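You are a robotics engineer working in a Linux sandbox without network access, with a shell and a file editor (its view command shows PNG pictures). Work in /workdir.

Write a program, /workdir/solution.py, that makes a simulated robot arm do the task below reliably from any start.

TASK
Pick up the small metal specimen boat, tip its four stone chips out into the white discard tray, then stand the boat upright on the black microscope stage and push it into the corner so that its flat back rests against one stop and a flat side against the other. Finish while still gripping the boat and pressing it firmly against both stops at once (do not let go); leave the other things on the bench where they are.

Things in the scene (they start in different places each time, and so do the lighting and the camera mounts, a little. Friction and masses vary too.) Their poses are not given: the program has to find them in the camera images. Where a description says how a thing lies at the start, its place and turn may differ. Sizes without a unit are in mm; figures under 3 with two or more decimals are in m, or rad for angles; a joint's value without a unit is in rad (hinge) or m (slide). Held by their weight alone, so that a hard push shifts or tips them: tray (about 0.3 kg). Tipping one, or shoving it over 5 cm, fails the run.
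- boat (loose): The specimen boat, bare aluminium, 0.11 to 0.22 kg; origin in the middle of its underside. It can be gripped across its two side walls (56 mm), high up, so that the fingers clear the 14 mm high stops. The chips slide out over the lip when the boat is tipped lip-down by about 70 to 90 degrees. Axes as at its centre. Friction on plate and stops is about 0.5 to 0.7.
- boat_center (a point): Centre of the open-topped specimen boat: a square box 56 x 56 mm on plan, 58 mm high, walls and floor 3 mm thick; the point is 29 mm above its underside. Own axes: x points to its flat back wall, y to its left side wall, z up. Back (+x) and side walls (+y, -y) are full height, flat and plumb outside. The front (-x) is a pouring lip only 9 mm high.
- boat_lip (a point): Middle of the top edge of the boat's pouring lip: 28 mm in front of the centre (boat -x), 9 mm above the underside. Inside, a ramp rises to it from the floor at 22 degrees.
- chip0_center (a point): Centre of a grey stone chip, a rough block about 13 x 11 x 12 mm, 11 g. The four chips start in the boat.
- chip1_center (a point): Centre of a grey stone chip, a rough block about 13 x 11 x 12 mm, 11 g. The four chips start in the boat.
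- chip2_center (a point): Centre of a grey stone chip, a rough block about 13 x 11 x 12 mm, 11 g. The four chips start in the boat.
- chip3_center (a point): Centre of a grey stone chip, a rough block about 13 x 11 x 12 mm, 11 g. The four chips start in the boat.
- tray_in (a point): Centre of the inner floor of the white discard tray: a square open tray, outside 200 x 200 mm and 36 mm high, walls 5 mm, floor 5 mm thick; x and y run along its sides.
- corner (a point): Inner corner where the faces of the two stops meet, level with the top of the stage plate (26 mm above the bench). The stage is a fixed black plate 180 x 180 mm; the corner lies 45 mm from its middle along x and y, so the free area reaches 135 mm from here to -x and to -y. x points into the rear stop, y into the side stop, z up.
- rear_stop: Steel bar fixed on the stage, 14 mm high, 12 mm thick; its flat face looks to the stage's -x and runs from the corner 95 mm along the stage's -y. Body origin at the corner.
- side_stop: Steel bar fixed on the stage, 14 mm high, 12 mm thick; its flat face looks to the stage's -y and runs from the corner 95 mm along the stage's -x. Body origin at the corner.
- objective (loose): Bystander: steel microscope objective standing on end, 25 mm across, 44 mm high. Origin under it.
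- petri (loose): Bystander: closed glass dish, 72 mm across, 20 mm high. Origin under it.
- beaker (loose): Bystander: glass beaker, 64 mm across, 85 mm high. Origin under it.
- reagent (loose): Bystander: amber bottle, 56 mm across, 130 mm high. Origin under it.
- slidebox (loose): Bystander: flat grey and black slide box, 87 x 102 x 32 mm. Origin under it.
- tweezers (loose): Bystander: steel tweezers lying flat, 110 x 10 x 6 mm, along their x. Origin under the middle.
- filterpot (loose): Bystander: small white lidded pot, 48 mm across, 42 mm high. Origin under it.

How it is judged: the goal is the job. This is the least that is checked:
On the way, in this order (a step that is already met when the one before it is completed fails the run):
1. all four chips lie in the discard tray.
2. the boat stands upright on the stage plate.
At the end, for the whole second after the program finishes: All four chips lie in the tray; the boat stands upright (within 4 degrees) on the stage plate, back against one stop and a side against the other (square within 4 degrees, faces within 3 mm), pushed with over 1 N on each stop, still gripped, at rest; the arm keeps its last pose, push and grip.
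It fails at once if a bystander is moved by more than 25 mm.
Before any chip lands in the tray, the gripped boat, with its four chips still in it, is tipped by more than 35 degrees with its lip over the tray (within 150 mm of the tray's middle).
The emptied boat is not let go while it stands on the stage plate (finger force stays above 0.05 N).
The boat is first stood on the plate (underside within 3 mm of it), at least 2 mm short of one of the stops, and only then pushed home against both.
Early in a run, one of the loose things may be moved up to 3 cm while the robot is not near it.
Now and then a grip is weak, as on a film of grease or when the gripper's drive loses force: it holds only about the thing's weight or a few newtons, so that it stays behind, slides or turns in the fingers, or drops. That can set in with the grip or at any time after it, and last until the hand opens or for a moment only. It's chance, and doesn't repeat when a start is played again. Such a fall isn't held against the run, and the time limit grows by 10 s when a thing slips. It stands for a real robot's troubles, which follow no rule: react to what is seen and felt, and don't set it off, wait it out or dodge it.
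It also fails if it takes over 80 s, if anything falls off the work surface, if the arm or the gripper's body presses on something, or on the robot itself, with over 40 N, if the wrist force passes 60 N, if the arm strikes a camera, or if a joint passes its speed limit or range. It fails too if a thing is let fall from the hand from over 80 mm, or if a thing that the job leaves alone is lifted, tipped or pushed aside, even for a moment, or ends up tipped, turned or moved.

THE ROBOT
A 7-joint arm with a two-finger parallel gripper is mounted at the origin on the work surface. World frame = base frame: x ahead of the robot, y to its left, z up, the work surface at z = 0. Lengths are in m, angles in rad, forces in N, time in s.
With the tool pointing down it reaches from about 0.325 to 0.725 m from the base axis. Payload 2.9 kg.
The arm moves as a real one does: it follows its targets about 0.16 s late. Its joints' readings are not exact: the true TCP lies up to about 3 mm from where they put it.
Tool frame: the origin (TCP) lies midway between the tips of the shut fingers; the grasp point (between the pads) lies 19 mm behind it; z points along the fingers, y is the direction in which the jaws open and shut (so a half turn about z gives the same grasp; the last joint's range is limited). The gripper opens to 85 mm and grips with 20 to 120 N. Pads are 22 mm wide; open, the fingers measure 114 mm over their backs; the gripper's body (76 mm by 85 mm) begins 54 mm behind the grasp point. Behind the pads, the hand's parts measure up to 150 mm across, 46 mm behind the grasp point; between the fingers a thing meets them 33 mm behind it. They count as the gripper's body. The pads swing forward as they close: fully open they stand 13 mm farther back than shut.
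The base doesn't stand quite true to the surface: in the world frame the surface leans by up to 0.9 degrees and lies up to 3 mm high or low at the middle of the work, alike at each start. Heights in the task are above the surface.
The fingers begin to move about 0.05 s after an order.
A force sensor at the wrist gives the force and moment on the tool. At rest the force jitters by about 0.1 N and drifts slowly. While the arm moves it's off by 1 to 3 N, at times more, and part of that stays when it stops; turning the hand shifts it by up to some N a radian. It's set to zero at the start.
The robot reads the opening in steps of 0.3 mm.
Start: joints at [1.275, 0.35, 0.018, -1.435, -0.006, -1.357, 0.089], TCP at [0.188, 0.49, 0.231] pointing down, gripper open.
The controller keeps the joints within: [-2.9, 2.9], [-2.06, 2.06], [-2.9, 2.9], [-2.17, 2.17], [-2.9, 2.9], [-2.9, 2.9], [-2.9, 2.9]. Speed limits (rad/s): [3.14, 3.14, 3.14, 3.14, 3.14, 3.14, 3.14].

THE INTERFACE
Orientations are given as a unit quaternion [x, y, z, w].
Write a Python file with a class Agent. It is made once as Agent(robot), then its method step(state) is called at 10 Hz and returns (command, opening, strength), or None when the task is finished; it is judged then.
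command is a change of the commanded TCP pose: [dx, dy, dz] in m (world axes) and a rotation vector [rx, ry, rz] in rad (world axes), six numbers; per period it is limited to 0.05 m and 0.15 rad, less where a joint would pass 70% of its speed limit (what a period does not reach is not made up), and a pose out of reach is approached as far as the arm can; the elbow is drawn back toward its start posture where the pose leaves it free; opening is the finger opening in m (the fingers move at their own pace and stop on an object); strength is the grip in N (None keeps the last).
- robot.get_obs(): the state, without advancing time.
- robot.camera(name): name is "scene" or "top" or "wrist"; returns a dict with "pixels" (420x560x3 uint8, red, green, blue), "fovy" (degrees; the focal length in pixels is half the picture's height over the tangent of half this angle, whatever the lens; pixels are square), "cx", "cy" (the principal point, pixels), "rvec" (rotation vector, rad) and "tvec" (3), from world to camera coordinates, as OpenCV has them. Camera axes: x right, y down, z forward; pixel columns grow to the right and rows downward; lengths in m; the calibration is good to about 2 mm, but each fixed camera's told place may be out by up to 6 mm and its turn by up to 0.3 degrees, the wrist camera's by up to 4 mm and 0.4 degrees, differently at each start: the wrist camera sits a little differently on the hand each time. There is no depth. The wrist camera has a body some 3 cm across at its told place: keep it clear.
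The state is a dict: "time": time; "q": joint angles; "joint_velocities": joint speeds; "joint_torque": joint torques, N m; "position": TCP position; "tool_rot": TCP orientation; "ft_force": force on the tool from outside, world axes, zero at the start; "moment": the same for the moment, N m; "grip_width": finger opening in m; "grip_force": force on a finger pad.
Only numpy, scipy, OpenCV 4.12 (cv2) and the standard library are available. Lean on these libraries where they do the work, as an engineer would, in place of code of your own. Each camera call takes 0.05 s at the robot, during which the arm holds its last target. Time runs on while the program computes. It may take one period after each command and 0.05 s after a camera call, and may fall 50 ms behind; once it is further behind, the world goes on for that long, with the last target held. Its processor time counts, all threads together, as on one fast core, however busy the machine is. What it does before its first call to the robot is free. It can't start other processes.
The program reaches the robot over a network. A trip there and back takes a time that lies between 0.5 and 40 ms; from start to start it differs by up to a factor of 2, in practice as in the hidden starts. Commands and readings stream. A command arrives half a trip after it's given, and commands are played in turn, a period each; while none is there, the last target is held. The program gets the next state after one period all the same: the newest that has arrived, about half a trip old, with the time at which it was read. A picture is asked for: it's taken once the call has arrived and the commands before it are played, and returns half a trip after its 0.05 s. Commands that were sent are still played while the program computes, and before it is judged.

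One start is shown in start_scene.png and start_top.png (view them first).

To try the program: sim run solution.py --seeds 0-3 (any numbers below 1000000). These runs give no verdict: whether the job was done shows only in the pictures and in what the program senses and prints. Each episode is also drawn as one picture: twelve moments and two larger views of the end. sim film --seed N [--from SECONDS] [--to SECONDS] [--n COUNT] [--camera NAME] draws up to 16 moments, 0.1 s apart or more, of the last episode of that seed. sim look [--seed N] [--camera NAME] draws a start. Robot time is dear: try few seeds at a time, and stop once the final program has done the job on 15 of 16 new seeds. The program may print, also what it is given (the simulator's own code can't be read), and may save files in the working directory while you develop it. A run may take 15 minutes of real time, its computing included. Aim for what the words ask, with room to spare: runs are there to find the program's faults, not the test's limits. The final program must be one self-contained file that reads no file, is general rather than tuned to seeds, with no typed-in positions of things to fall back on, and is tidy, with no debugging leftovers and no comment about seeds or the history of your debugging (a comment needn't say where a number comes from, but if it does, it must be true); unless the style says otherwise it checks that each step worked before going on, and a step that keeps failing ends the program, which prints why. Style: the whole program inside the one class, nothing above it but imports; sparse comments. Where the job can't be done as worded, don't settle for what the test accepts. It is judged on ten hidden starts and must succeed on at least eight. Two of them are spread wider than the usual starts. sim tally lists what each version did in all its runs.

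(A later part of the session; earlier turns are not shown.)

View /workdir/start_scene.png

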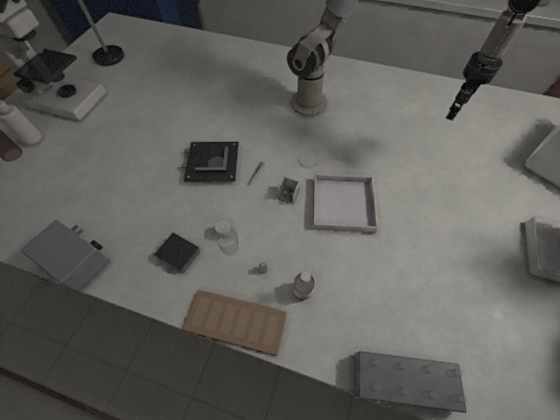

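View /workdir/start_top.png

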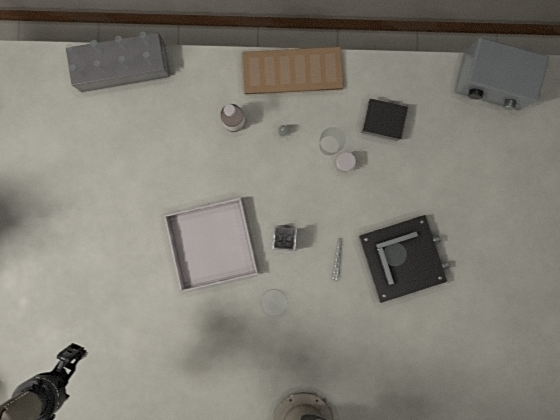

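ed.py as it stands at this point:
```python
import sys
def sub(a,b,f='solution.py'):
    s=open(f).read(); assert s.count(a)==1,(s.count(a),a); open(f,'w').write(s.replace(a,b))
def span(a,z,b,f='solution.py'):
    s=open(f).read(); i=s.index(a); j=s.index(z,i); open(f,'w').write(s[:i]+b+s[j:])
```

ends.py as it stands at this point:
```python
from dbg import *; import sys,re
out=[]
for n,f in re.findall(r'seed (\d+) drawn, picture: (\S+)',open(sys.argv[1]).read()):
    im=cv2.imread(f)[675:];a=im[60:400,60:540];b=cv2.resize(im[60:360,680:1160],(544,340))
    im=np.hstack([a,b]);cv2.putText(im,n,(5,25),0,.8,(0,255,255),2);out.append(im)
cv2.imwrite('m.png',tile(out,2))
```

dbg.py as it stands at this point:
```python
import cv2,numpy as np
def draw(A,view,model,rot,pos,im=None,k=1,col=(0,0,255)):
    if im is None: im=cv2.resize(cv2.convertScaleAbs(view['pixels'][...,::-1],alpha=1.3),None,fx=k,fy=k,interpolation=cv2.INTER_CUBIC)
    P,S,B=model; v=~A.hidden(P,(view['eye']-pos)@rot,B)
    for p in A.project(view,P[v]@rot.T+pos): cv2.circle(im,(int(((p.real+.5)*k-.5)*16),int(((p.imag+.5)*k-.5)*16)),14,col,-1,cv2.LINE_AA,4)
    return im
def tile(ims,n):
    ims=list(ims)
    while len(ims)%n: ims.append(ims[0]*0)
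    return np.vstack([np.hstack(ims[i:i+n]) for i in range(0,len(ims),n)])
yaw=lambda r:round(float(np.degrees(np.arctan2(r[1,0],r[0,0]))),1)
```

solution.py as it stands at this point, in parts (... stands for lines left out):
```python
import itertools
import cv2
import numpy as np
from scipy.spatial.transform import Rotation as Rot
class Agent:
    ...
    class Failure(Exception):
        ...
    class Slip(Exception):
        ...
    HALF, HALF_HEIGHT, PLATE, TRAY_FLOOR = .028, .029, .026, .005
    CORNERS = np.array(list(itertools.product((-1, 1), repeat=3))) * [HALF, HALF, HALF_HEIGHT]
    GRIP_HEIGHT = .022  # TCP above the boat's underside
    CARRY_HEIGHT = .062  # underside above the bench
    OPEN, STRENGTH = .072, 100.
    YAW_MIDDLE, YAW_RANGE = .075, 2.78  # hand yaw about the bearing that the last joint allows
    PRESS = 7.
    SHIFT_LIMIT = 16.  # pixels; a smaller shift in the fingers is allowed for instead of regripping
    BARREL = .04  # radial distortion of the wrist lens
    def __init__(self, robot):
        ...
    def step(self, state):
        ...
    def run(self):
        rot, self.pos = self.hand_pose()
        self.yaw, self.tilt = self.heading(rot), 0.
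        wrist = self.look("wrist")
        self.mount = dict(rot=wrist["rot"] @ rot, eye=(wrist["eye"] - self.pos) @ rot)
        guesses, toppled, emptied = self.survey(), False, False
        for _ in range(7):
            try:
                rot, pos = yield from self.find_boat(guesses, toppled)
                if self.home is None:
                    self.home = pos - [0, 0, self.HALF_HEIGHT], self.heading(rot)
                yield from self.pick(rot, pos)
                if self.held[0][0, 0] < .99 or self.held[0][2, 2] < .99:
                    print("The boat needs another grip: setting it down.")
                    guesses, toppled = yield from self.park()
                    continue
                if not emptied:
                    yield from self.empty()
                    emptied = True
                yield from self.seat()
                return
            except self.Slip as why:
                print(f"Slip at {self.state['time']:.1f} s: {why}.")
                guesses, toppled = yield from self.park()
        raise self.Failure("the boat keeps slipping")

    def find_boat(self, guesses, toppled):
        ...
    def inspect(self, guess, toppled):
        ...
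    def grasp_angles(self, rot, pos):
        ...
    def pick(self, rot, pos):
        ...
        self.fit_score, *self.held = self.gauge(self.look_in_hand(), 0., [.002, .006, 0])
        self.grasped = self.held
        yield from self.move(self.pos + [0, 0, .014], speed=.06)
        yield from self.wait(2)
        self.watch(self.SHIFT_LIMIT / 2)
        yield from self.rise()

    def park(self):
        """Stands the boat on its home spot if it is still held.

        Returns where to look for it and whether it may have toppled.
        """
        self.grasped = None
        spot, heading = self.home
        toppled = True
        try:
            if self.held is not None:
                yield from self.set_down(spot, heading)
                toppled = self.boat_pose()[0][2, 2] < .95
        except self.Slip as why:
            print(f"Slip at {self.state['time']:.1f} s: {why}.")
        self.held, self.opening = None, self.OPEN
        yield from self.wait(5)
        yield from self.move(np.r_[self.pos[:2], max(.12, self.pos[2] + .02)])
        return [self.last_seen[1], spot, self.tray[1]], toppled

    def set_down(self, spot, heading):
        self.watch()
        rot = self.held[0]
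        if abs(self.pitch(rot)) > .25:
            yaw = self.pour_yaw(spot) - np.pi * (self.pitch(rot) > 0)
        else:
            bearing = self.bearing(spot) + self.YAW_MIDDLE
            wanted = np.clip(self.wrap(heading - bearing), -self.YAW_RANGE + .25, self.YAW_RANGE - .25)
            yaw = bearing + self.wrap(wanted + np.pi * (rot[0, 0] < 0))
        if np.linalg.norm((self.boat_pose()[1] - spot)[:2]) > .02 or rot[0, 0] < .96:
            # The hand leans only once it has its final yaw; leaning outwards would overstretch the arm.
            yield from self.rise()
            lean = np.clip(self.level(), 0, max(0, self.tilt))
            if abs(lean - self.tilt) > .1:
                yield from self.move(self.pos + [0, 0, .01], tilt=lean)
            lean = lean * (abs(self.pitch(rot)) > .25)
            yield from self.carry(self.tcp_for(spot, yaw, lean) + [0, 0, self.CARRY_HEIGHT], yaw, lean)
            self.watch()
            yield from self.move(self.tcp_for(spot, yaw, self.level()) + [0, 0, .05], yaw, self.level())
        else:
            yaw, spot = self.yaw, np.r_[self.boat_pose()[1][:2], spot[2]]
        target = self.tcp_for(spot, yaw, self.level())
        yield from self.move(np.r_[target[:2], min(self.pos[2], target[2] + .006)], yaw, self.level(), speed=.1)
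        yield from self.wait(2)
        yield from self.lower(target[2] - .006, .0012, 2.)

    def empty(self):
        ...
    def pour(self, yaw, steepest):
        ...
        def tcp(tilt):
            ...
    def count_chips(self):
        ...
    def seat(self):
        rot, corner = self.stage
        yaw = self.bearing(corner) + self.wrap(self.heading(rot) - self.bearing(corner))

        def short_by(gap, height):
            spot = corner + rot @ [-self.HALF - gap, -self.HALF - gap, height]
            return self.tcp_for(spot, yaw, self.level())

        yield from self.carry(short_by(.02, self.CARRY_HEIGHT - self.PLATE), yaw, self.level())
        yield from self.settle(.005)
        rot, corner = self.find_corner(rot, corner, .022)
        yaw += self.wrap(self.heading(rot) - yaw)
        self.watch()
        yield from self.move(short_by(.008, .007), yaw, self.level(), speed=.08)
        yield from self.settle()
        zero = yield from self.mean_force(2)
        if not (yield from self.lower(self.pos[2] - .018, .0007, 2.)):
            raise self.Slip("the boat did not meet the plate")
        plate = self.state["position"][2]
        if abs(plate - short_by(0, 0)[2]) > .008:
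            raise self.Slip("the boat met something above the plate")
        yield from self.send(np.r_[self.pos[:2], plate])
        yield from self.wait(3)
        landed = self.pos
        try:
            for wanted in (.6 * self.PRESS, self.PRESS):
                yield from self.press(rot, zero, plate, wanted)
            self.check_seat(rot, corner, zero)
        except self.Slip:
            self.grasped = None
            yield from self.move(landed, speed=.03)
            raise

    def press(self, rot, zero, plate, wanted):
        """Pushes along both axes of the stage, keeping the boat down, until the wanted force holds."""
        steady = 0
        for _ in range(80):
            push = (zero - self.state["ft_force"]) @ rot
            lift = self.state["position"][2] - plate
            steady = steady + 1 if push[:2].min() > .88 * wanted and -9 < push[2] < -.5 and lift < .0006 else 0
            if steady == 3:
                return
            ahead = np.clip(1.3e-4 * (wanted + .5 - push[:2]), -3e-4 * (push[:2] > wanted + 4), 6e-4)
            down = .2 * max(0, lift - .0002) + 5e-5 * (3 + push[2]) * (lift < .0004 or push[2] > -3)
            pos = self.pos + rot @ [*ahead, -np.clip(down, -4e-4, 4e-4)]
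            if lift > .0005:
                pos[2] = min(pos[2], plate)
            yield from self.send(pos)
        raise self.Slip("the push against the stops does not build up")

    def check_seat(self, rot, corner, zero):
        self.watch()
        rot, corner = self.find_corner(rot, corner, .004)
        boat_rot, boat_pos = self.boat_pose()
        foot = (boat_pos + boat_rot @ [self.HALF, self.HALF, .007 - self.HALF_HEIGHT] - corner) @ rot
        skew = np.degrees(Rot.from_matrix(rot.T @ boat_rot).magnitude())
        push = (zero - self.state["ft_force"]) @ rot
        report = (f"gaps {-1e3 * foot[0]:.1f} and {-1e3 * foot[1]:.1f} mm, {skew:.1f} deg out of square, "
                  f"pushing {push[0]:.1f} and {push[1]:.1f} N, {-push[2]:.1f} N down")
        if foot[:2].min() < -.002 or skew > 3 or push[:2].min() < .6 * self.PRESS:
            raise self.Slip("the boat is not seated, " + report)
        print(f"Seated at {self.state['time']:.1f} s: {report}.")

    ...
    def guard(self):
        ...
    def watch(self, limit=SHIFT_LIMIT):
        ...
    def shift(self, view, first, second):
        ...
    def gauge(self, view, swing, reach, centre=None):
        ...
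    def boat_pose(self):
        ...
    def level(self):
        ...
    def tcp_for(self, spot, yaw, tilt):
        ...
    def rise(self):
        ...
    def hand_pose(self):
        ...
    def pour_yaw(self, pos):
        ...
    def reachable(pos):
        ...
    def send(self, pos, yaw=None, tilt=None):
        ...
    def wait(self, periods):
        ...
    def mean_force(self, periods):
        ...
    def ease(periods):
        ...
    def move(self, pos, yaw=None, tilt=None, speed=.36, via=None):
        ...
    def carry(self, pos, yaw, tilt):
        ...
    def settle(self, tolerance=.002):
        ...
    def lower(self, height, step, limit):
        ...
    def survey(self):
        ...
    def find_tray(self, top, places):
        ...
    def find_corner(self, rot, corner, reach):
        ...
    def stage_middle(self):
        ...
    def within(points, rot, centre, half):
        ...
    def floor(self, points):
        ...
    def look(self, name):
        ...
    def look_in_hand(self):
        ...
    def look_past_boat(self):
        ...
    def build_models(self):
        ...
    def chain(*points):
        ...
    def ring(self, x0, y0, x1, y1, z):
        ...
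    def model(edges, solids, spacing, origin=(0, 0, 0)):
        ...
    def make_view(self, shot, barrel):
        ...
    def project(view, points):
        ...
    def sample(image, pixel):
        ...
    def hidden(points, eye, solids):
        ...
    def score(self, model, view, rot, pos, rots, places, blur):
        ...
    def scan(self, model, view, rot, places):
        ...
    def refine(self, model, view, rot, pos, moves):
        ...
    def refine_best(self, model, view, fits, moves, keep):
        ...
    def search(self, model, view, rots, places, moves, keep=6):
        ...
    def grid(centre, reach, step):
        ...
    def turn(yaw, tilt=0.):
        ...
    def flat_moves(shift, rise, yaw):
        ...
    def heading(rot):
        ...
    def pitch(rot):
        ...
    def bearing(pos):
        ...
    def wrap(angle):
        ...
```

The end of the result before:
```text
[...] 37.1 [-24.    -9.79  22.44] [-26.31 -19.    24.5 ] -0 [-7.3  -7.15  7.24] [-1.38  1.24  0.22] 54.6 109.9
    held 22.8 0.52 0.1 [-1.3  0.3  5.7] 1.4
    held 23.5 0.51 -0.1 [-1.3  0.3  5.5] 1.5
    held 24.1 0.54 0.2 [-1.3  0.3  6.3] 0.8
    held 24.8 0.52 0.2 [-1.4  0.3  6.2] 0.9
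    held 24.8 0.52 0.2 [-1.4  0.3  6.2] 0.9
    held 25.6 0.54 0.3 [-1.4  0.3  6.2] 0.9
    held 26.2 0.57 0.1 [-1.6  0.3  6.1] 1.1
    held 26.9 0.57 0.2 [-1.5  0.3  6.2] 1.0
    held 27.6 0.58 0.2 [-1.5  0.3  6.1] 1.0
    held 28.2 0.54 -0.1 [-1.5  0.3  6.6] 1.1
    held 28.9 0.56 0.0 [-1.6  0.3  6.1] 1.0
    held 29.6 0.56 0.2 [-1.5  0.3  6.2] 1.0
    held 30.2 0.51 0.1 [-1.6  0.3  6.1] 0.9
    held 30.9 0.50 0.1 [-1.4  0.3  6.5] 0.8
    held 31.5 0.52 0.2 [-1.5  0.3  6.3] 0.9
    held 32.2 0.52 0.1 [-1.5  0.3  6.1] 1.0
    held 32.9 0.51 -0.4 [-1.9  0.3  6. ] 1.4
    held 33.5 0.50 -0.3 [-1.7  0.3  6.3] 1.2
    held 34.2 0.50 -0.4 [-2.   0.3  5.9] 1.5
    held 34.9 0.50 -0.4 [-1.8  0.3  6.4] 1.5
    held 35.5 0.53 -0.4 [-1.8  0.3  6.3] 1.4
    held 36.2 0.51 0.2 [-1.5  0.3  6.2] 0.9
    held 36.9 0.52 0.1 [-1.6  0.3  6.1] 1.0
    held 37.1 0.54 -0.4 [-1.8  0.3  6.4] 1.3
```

```bash
cd /workdir; python3 - <<'E'
from ed import *
for f in ('solution.py','debug.py'):
    span('        steady = 0\n','    def check_seat','''        steady = 0
        for _ in range(70):
            push = (zero - self.state["ft_force"]) @ rot
            # The arm flexes under the push, so a little of this is not a real lift.
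            lift = self.state["position"][2] - plate
            pushing = push[:2].min() > .88 * wanted
            steady = steady + 1 if pushing and -10 < push[2] < -.5 and lift < .0009 else 0
            if steady == 3:
                return
            ahead = np.clip(1.3e-4 * (wanted + .5 - push[:2]), -3e-4 * (push[:2] > wanted + 4), 6e-4)
            down = .3 * max(0, lift - .0005) + 5e-5 * (3 + push[2])
            pos = self.pos + rot @ [*ahead, -np.clip(down, -4e-4, 4e-4)]
            if lift > .0009:
                pos[2] = min(pos[2], plate)
            yield from self.send(pos)
        if push[:2].min() < .7 * wanted or lift > .0018:
            raise self.Slip("the push against the stops does not build up")

''',f)
E
sim run solution.py --seeds 100 | grep -v drawn; sim run solution.py --seeds 200-207 | tee f2.txt | grep -v drawn; python3 ends.py f2.txt
```

View /workdir/m.png

```text
seed 100: ran (44.21 s, 1.52 s of it while the program computed)
  peaks (forces smoothed over 0.04 s; joint_speed as a share of its limit): {'wrist_N': 13.58, 'joint_speed': 0.44}
  printed:
    Seated at 42.8 s: gaps 0.3 and -0.3 mm, 0.5 deg out of square, pushing 7.2 and 7.0 N, 3.8 N down.
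1 run
seed 200: ran (37.38 s, 1.15 s of it while the program computed)
  peaks (forces smoothed over 0.04 s; joint_speed as a share of its limit): {'wrist_N': 17.28, 'joint_speed': 0.32}
  printed:
    Seated at 36.0 s: gaps -0.3 and 0.1 mm, 1.0 deg out of square, pushing 9.4 and 6.2 N, 3.1 N down.
seed 201: ran (87.72 s, 6.55 s of it while the program computed)
  peaks (forces smoothed over 0.04 s; joint_speed as a share of its limit): {'wrist_N': 16.07, 'joint_speed': 0.45}
  printed:
    Slip at 9.1 s: the grip has lost its force.
    Slip at 9.8 s: the boat left the fingers.
    The boat needs another grip: setting it down.
    Slip at 61.9 s: the boat is not seated, gaps 3.5 and -2.9 mm, 2.0 deg out of square, pushing 7.5 and 7.9 N, 4.5 N down.
    Seated at 86.3 s: gaps 0.3 and -0.1 mm, 0.9 deg out of square, pushing 7.0 and 6.9 N, 3.2 N down.
seed 202: ran (36.88 s, 1.17 s of it while the program computed)
  peaks (forces smoothed over 0.04 s; joint_speed as a share of its limit): {'wrist_N': 13.19, 'joint_speed': 0.37}
  printed:
    Seated at 35.5 s: gaps 0.8 and -0.3 mm, 1.5 deg out of square, pushing 8.1 and 6.3 N, 4.8 N down.
seed 203: ran (33.16 s, 1.3 s of it while the program computed)
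  peaks (forces smoothed over 0.04 s; joint_speed as a share of its limit): {'wrist_N': 15.89, 'joint_speed': 0.4}
  printed:
    Seated at 31.7 s: gaps -0.5 and 0.3 mm, 0.5 deg out of square, pushing 7.1 and 7.4 N, 2.9 N down.
seed 204: ran (50.78 s, 1.77 s of it while the program computed)
  peaks (forces smoothed over 0.04 s; joint_speed as a share of its limit): {'wrist_N': 18.51, 'joint_speed': 0.39}
  printed:
    The boat needs another grip: setting it down.
    Seated at 49.4 s: gaps -0.7 and 0.2 mm, 0.7 deg out of square, pushing 7.2 and 6.3 N, 2.6 N down.
seed 205: ran (51.71 s, 2.27 s of it while the program computed)
  peaks (forces smoothed over 0.04 s; joint_speed as a share of its limit): {'wrist_N': 12.69, 'joint_speed': 0.42}
  printed:
    The boat needs another grip: setting it down.
    Seated at 50.3 s: gaps 0.1 and -0.3 mm, 0.8 deg out of square, pushing 7.3 and 6.2 N, 5.4 N down.
seed 206: ran (32.87 s, 1.44 s of it while the program computed)
  peaks (forces smoothed over 0.04 s; joint_speed as a share of its limit): {'wrist_N': 18.75, 'joint_speed': 0.51}
  printed:
    Seated at 31.4 s: gaps -0.1 and -0.3 mm, 0.9 deg out of square, pushing 7.6 and 6.5 N, 5.5 N down.
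seed 207: ran (34.18 s, 2.19 s of it while the program computed)
  peaks (forces smoothed over 0.04 s; joint_speed as a share of its limit): {'wrist_N': 21.84, 'joint_speed': 0.46}
  printed:
    Seated at 32.7 s: gaps -0.3 and 0.3 mm, 0.4 deg out of square, pushing 6.9 and 7.1 N, 5.2 N down.
8 run
```

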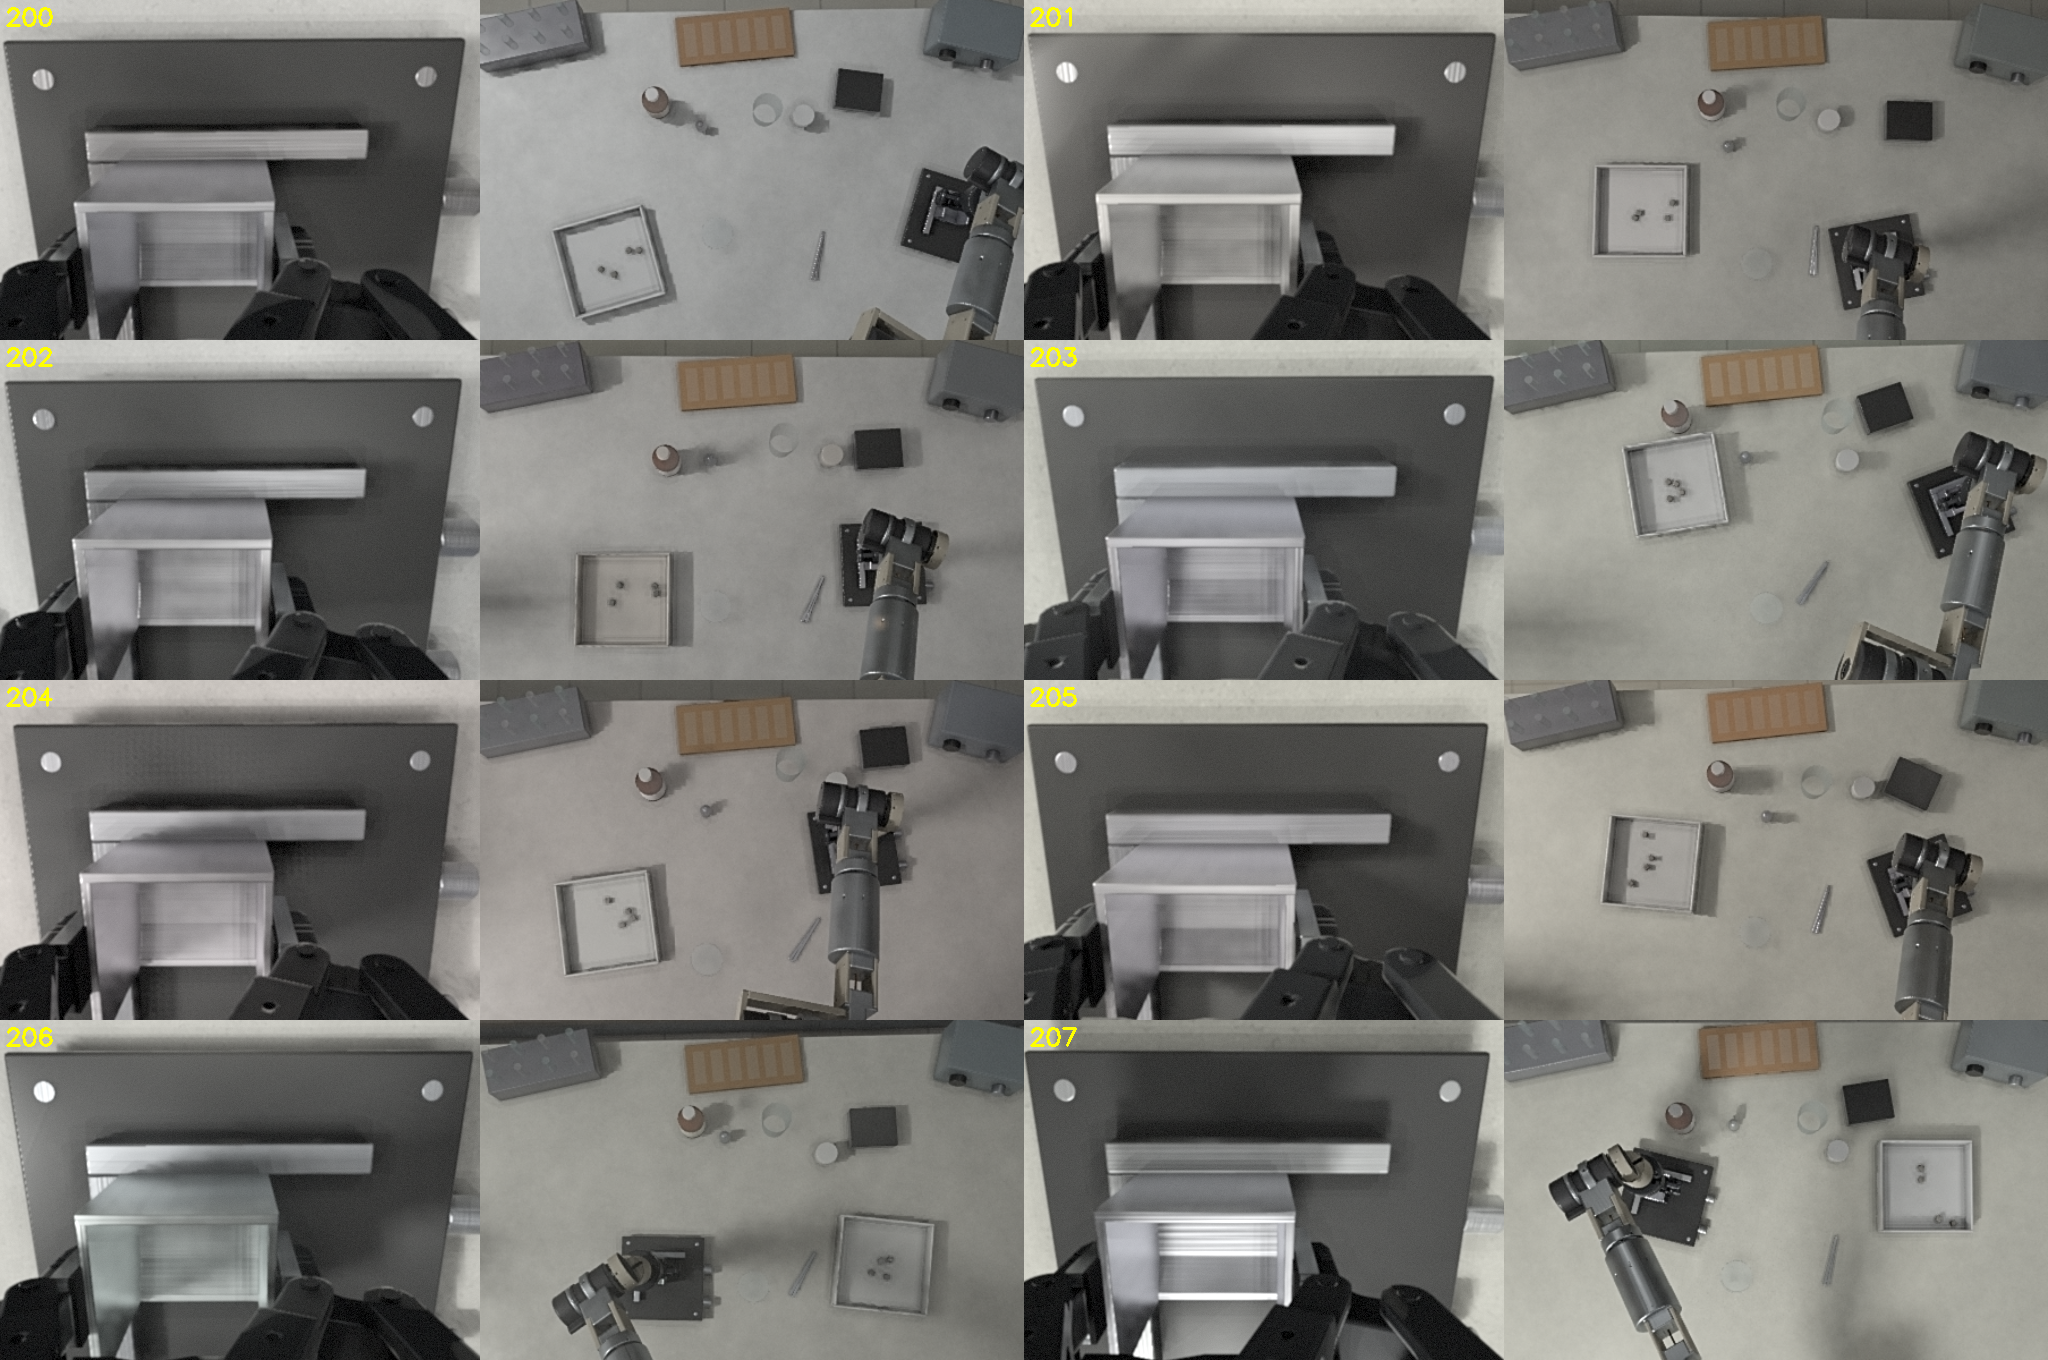

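```bash
cd /workdir; cat > t13.py <<'E'
from solution import *; from dbg import *; import pickle,sys,glob
np.set_printoptions(precision=1,suppress=True,linewidth=190)
A=Agent(None)
for f in sorted(glob.glob('d/r_*')):
    D=pickle.load(open(f,'rb'));A.mount=D['mount']
    r,c=D['stage'];P=[p for p in D['P'] if p['held'] is not None and np.linalg.norm(((p['hand'][1]-c)@r-[-.048,-.048,.058]))<.012]
    if not P: continue
    p=P[-1];sh=dict(p['shot'])
    if sh['pixels'].ndim<3: sh['pixels']=cv2.imdecode(sh['pixels'],1)
    A.look=lambda n:A.make_view(sh,.04);v=A.look_in_hand();T=D['P'][-1]['held'];o=[]
    if T is None: continue
    for d in ([0,0,0],[-2,2.5,-6],[-3,3,-4],[2,-3,3]):
        A.held=(T[0],T[1]+np.array(d)/1e3);g0=A.gauge(v,0,[0,0,0]);g=A.gauge(v,.03,[.004,.004,.008]);o.append('%.2f>%.2f %s'%(g0[0],g[0],(g[2]-T[1])*1e3))
    print(f[4:11],*o,sep=' | ')
E
OMP_NUM_THREADS=1 python3 t13.py
```

```text
441_366 | 0.62>0.62 [ 0.6 -0.   0.5] | 0.50>0.62 [ 0.6 -0.   0.6] | 0.48>0.62 [ 0.6 -0.   0.6] | 0.42>0.62 [ 0.6 -0.   0.6]
469_227 | 0.60>0.60 [-0.2  0.3 -0.2] | 0.52>0.60 [-0.2  0.3 -0.2] | 0.48>0.60 [-0.2  0.3 -0.2] | 0.40>0.60 [-0.2  0.3 -0.3]
482_192 | 0.60>0.60 [ 0.   0.2 -0.5] | 0.51>0.60 [ 0.   0.2 -0.4] | 0.50>0.60 [ 0.   0.2 -0.4] | 0.39>0.60 [ 0.   0.2 -0.5]
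491_182 | 0.59>0.59 [ 0.4 -0.1  1. ] | 0.51>0.59 [ 0.4 -0.1  1. ] | 0.43>0.59 [ 0.4 -0.1  0.9] | 0.38>0.59 [ 0.4 -0.1  1. ]
494_292 | 0.55>0.56 [ 0.1  0.1 -0.5] | 0.49>0.56 [-0.   0.2 -0.6] | 0.46>0.56 [ 0.1  0.1 -0.4] | 0.38>0.56 [ 0.1  0.1 -0.4]
495_344 | 0.53>0.54 [-0.3  0.6 -0.8] | 0.48>0.54 [-0.2  0.6 -0.9] | 0.43>0.53 [-0.4  0.6 -0.9] | 0.37>0.54 [-0.4  0.6 -0.8]
504_266 | 0.61>0.65 [-0.5  0.5 -1.9] | 0.54>0.65 [-0.5  0.5 -1.9] | 0.55>0.65 [-0.5  0.4 -1.9] | 0.42>0.65 [-0.6  0.5 -2.1]
508_329 | 0.60>0.60 [-0. -0.  0.] | 0.49>0.60 [-0.  -0.1  0.1] | 0.51>0.60 [-0.1 -0.   0. ] | 0.39>0.60 [-0.1 -0.   0. ]
511_244 | 0.56>0.57 [0.1 0.1 0.3] | 0.51>0.57 [0.1 0.1 0.3] | 0.43>0.57 [0.1 0.1 0.3] | 0.34>0.57 [0.1 0.1 0.3]
521_249 | 0.63>0.63 [ 0.2 -0.   0.6] | 0.54>0.63 [ 0.2 -0.   0.7] | 0.54>0.63 [ 0.2 -0.   0.7] | 0.39>0.63 [ 0.2 -0.   0.6]
556_265 | 0.61>0.61 [0.3 0.1 0.1] | 0.50>0.61 [0.3 0.1 0.1] | 0.50>0.61 [0.3 0.1 0.1] | 0.34>0.61 [ 0.2  0.1 -0.1]
563_301 | 0.62>0.63 [ 0.1 -0.1  0.1] | 0.52>0.63 [ 0.2 -0.1  0.1] | 0.49>0.63 [ 0.2 -0.1  0.1] | 0.40>0.63 [ 0.1 -0.2  0.1]
566_294 | 0.61>0.61 [ 0.   0.1 -0.2] | 0.52>0.61 [ 0.   0.1 -0.2] | 0.47>0.61 [ 0.   0.1 -0.2] | 0.37>0.61 [-0.   0.1 -0.3]
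585_395 | 0.53>0.53 [ 0.3 -0.1  0.2] | 0.43>0.53 [ 0.3 -0.1  0.2] | 0.42>0.53 [ 0.2 -0.1  0.2] | 0.34>0.53 [ 0.3 -0.1  0.2]
598_213 | 0.52>0.52 [ 0.6 -0.3  0.6] | 0.38>0.52 [ 0.6 -0.3  0.5] | 0.40>0.52 [ 0.6 -0.3  0.7] | 0.37>0.52 [ 0.6 -0.3  0.6]
627_242 | 0.65>0.66 [-0.1  0.2 -0.1] | 0.59>0.66 [-0.1  0.2 -0.2] | 0.51>0.66 [-0.1  0.2 -0.1] | 0.42>0.66 [-0.1  0.2 -0.2]
630_320 | 0.56>0.56 [-0.3  0.3 -1. ] | 0.48>0.56 [-0.3  0.3 -1. ] | 0.44>0.56 [-0.3  0.3 -1.1] | 0.37>0.56 [-0.3  0.3 -1.1]
646_303 | 0.61>0.62 [ 0.5 -0.1  0.1] | 0.58>0.62 [ 0.5 -0.1  0.1] | 0.51>0.62 [ 0.5 -0.1  0.1] | 0.45>0.62 [ 0.5 -0.1  0.1]
```

```bash
cd /workdir; python3 - <<'E'
from ed import *
for f in ('solution.py','debug.py'):
    sub('''        yaw += self.wrap(self.heading(rot) - yaw)
        self.watch()
''','''        yaw += self.wrap(self.heading(rot) - yaw)
        self.watch()
        # The boat's outline is clearest against the black plate.
        self.grasped = self.held = self.gauge(self.look_in_hand(), .03, [.004, .004, .008])[1:]
''',f)
    sub('''setting it down.")
                    guesses, toppled = yield from self.park()''','''setting it down.")
                    guesses, toppled = yield from self.park(slipping=False)''',f)
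    sub('''                guesses, toppled = yield from self.park()
''','''                guesses, toppled = yield from self.park(slipping=True)
''',f)
    sub('def park(self):','def park(self, slipping):',f)
    sub('yield from self.set_down(spot, heading)','yield from self.set_down(spot, heading, slipping)',f)
    sub('''    def set_down(self, spot, heading):
        self.watch()
        rot = self.held[0]
        if abs(self.pitch(rot)) > .25:
''','''    def set_down(self, spot, heading, slipping):
        self.watch()
        rot = self.held[0]
        pitched = abs(self.pitch(rot)) > .25
        if pitched:
''',f)
    sub('> .02 or rot[0, 0] < .96:','> .02 or pitched or not slipping:',f)
    sub('lean = lean * (abs(self.pitch(rot)) > .25)','lean = lean * pitched',f)
E
python3 -m pyflakes solution.py 2>/dev/null; sim run solution.py --seeds 300-307 | tee f3.txt | grep -v drawn; python3 ends.py f3.txt
```

View /workdir/m.png

```text
seed 300: ran (37.11 s, 1.42 s of it while the program computed)
  peaks (forces smoothed over 0.04 s; joint_speed as a share of its limit): {'wrist_N': 14.4, 'joint_speed': 0.4}
  printed:
    Seated at 35.6 s: gaps 0.0 and -1.1 mm, 0.9 deg out of square, pushing 8.9 and 6.5 N, 3.8 N down.
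seed 301: ran (37.01 s, 1.62 s of it while the program computed)
  peaks (forces smoothed over 0.04 s; joint_speed as a share of its limit): {'wrist_N': 13.84, 'joint_speed': 0.36}
  printed:
    Seated at 35.6 s: gaps 0.4 and -0.1 mm, 1.0 deg out of square, pushing 7.8 and 6.7 N, 3.4 N down.
seed 302: ran (36.98 s, 1.63 s of it while the program computed)
  peaks (forces smoothed over 0.04 s; joint_speed as a share of its limit): {'wrist_N': 18.92, 'joint_speed': 0.42}
  printed:
    Seated at 35.5 s: gaps 0.4 and -0.3 mm, 1.3 deg out of square, pushing 8.9 and 7.8 N, 2.7 N down.
seed 303: ran (37.19 s, 1.48 s of it while the program computed)
  peaks (forces smoothed over 0.04 s; joint_speed as a share of its limit): {'wrist_N': 16.7, 'joint_speed': 0.3}
  printed:
    Seated at 35.8 s: gaps -0.0 and -0.0 mm, 1.4 deg out of square, pushing 7.1 and 7.3 N, 2.9 N down.
seed 304: ran (34.02 s, 1.05 s of it while the program computed)
  peaks (forces smoothed over 0.04 s; joint_speed as a share of its limit): {'wrist_N': 12.2, 'joint_speed': 0.39}
  printed:
    Seated at 32.6 s: gaps 0.9 and -0.8 mm, 1.0 deg out of square, pushing 7.0 and 6.7 N, 5.3 N down.
seed 305: ran (43.38 s, 1.12 s of it while the program computed)
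  peaks (forces smoothed over 0.04 s; joint_speed as a share of its limit): {'wrist_N': 11.57, 'joint_speed': 0.33}
  printed:
    Seated at 42.0 s: gaps 0.2 and -0.2 mm, 1.0 deg out of square, pushing 6.4 and 6.7 N, 2.3 N down.
seed 306: ran (37.96 s, 1.43 s of it while the program computed)
  peaks (forces smoothed over 0.04 s; joint_speed as a share of its limit): {'wrist_N': 18.57, 'joint_speed': 0.36}
  printed:
    Seated at 36.5 s: gaps 0.2 and -0.2 mm, 1.5 deg out of square, pushing 6.3 and 6.6 N, 2.8 N down.
seed 307: ran (31.43 s, 1.27 s of it while the program computed)
  peaks (forces smoothed over 0.04 s; joint_speed as a share of its limit): {'wrist_N': 12.14, 'joint_speed': 0.37}
  printed:
    Seated at 30.0 s: gaps 0.2 and -0.7 mm, 0.7 deg out of square, pushing 6.6 and 6.7 N, 2.6 N down.
8 run
```

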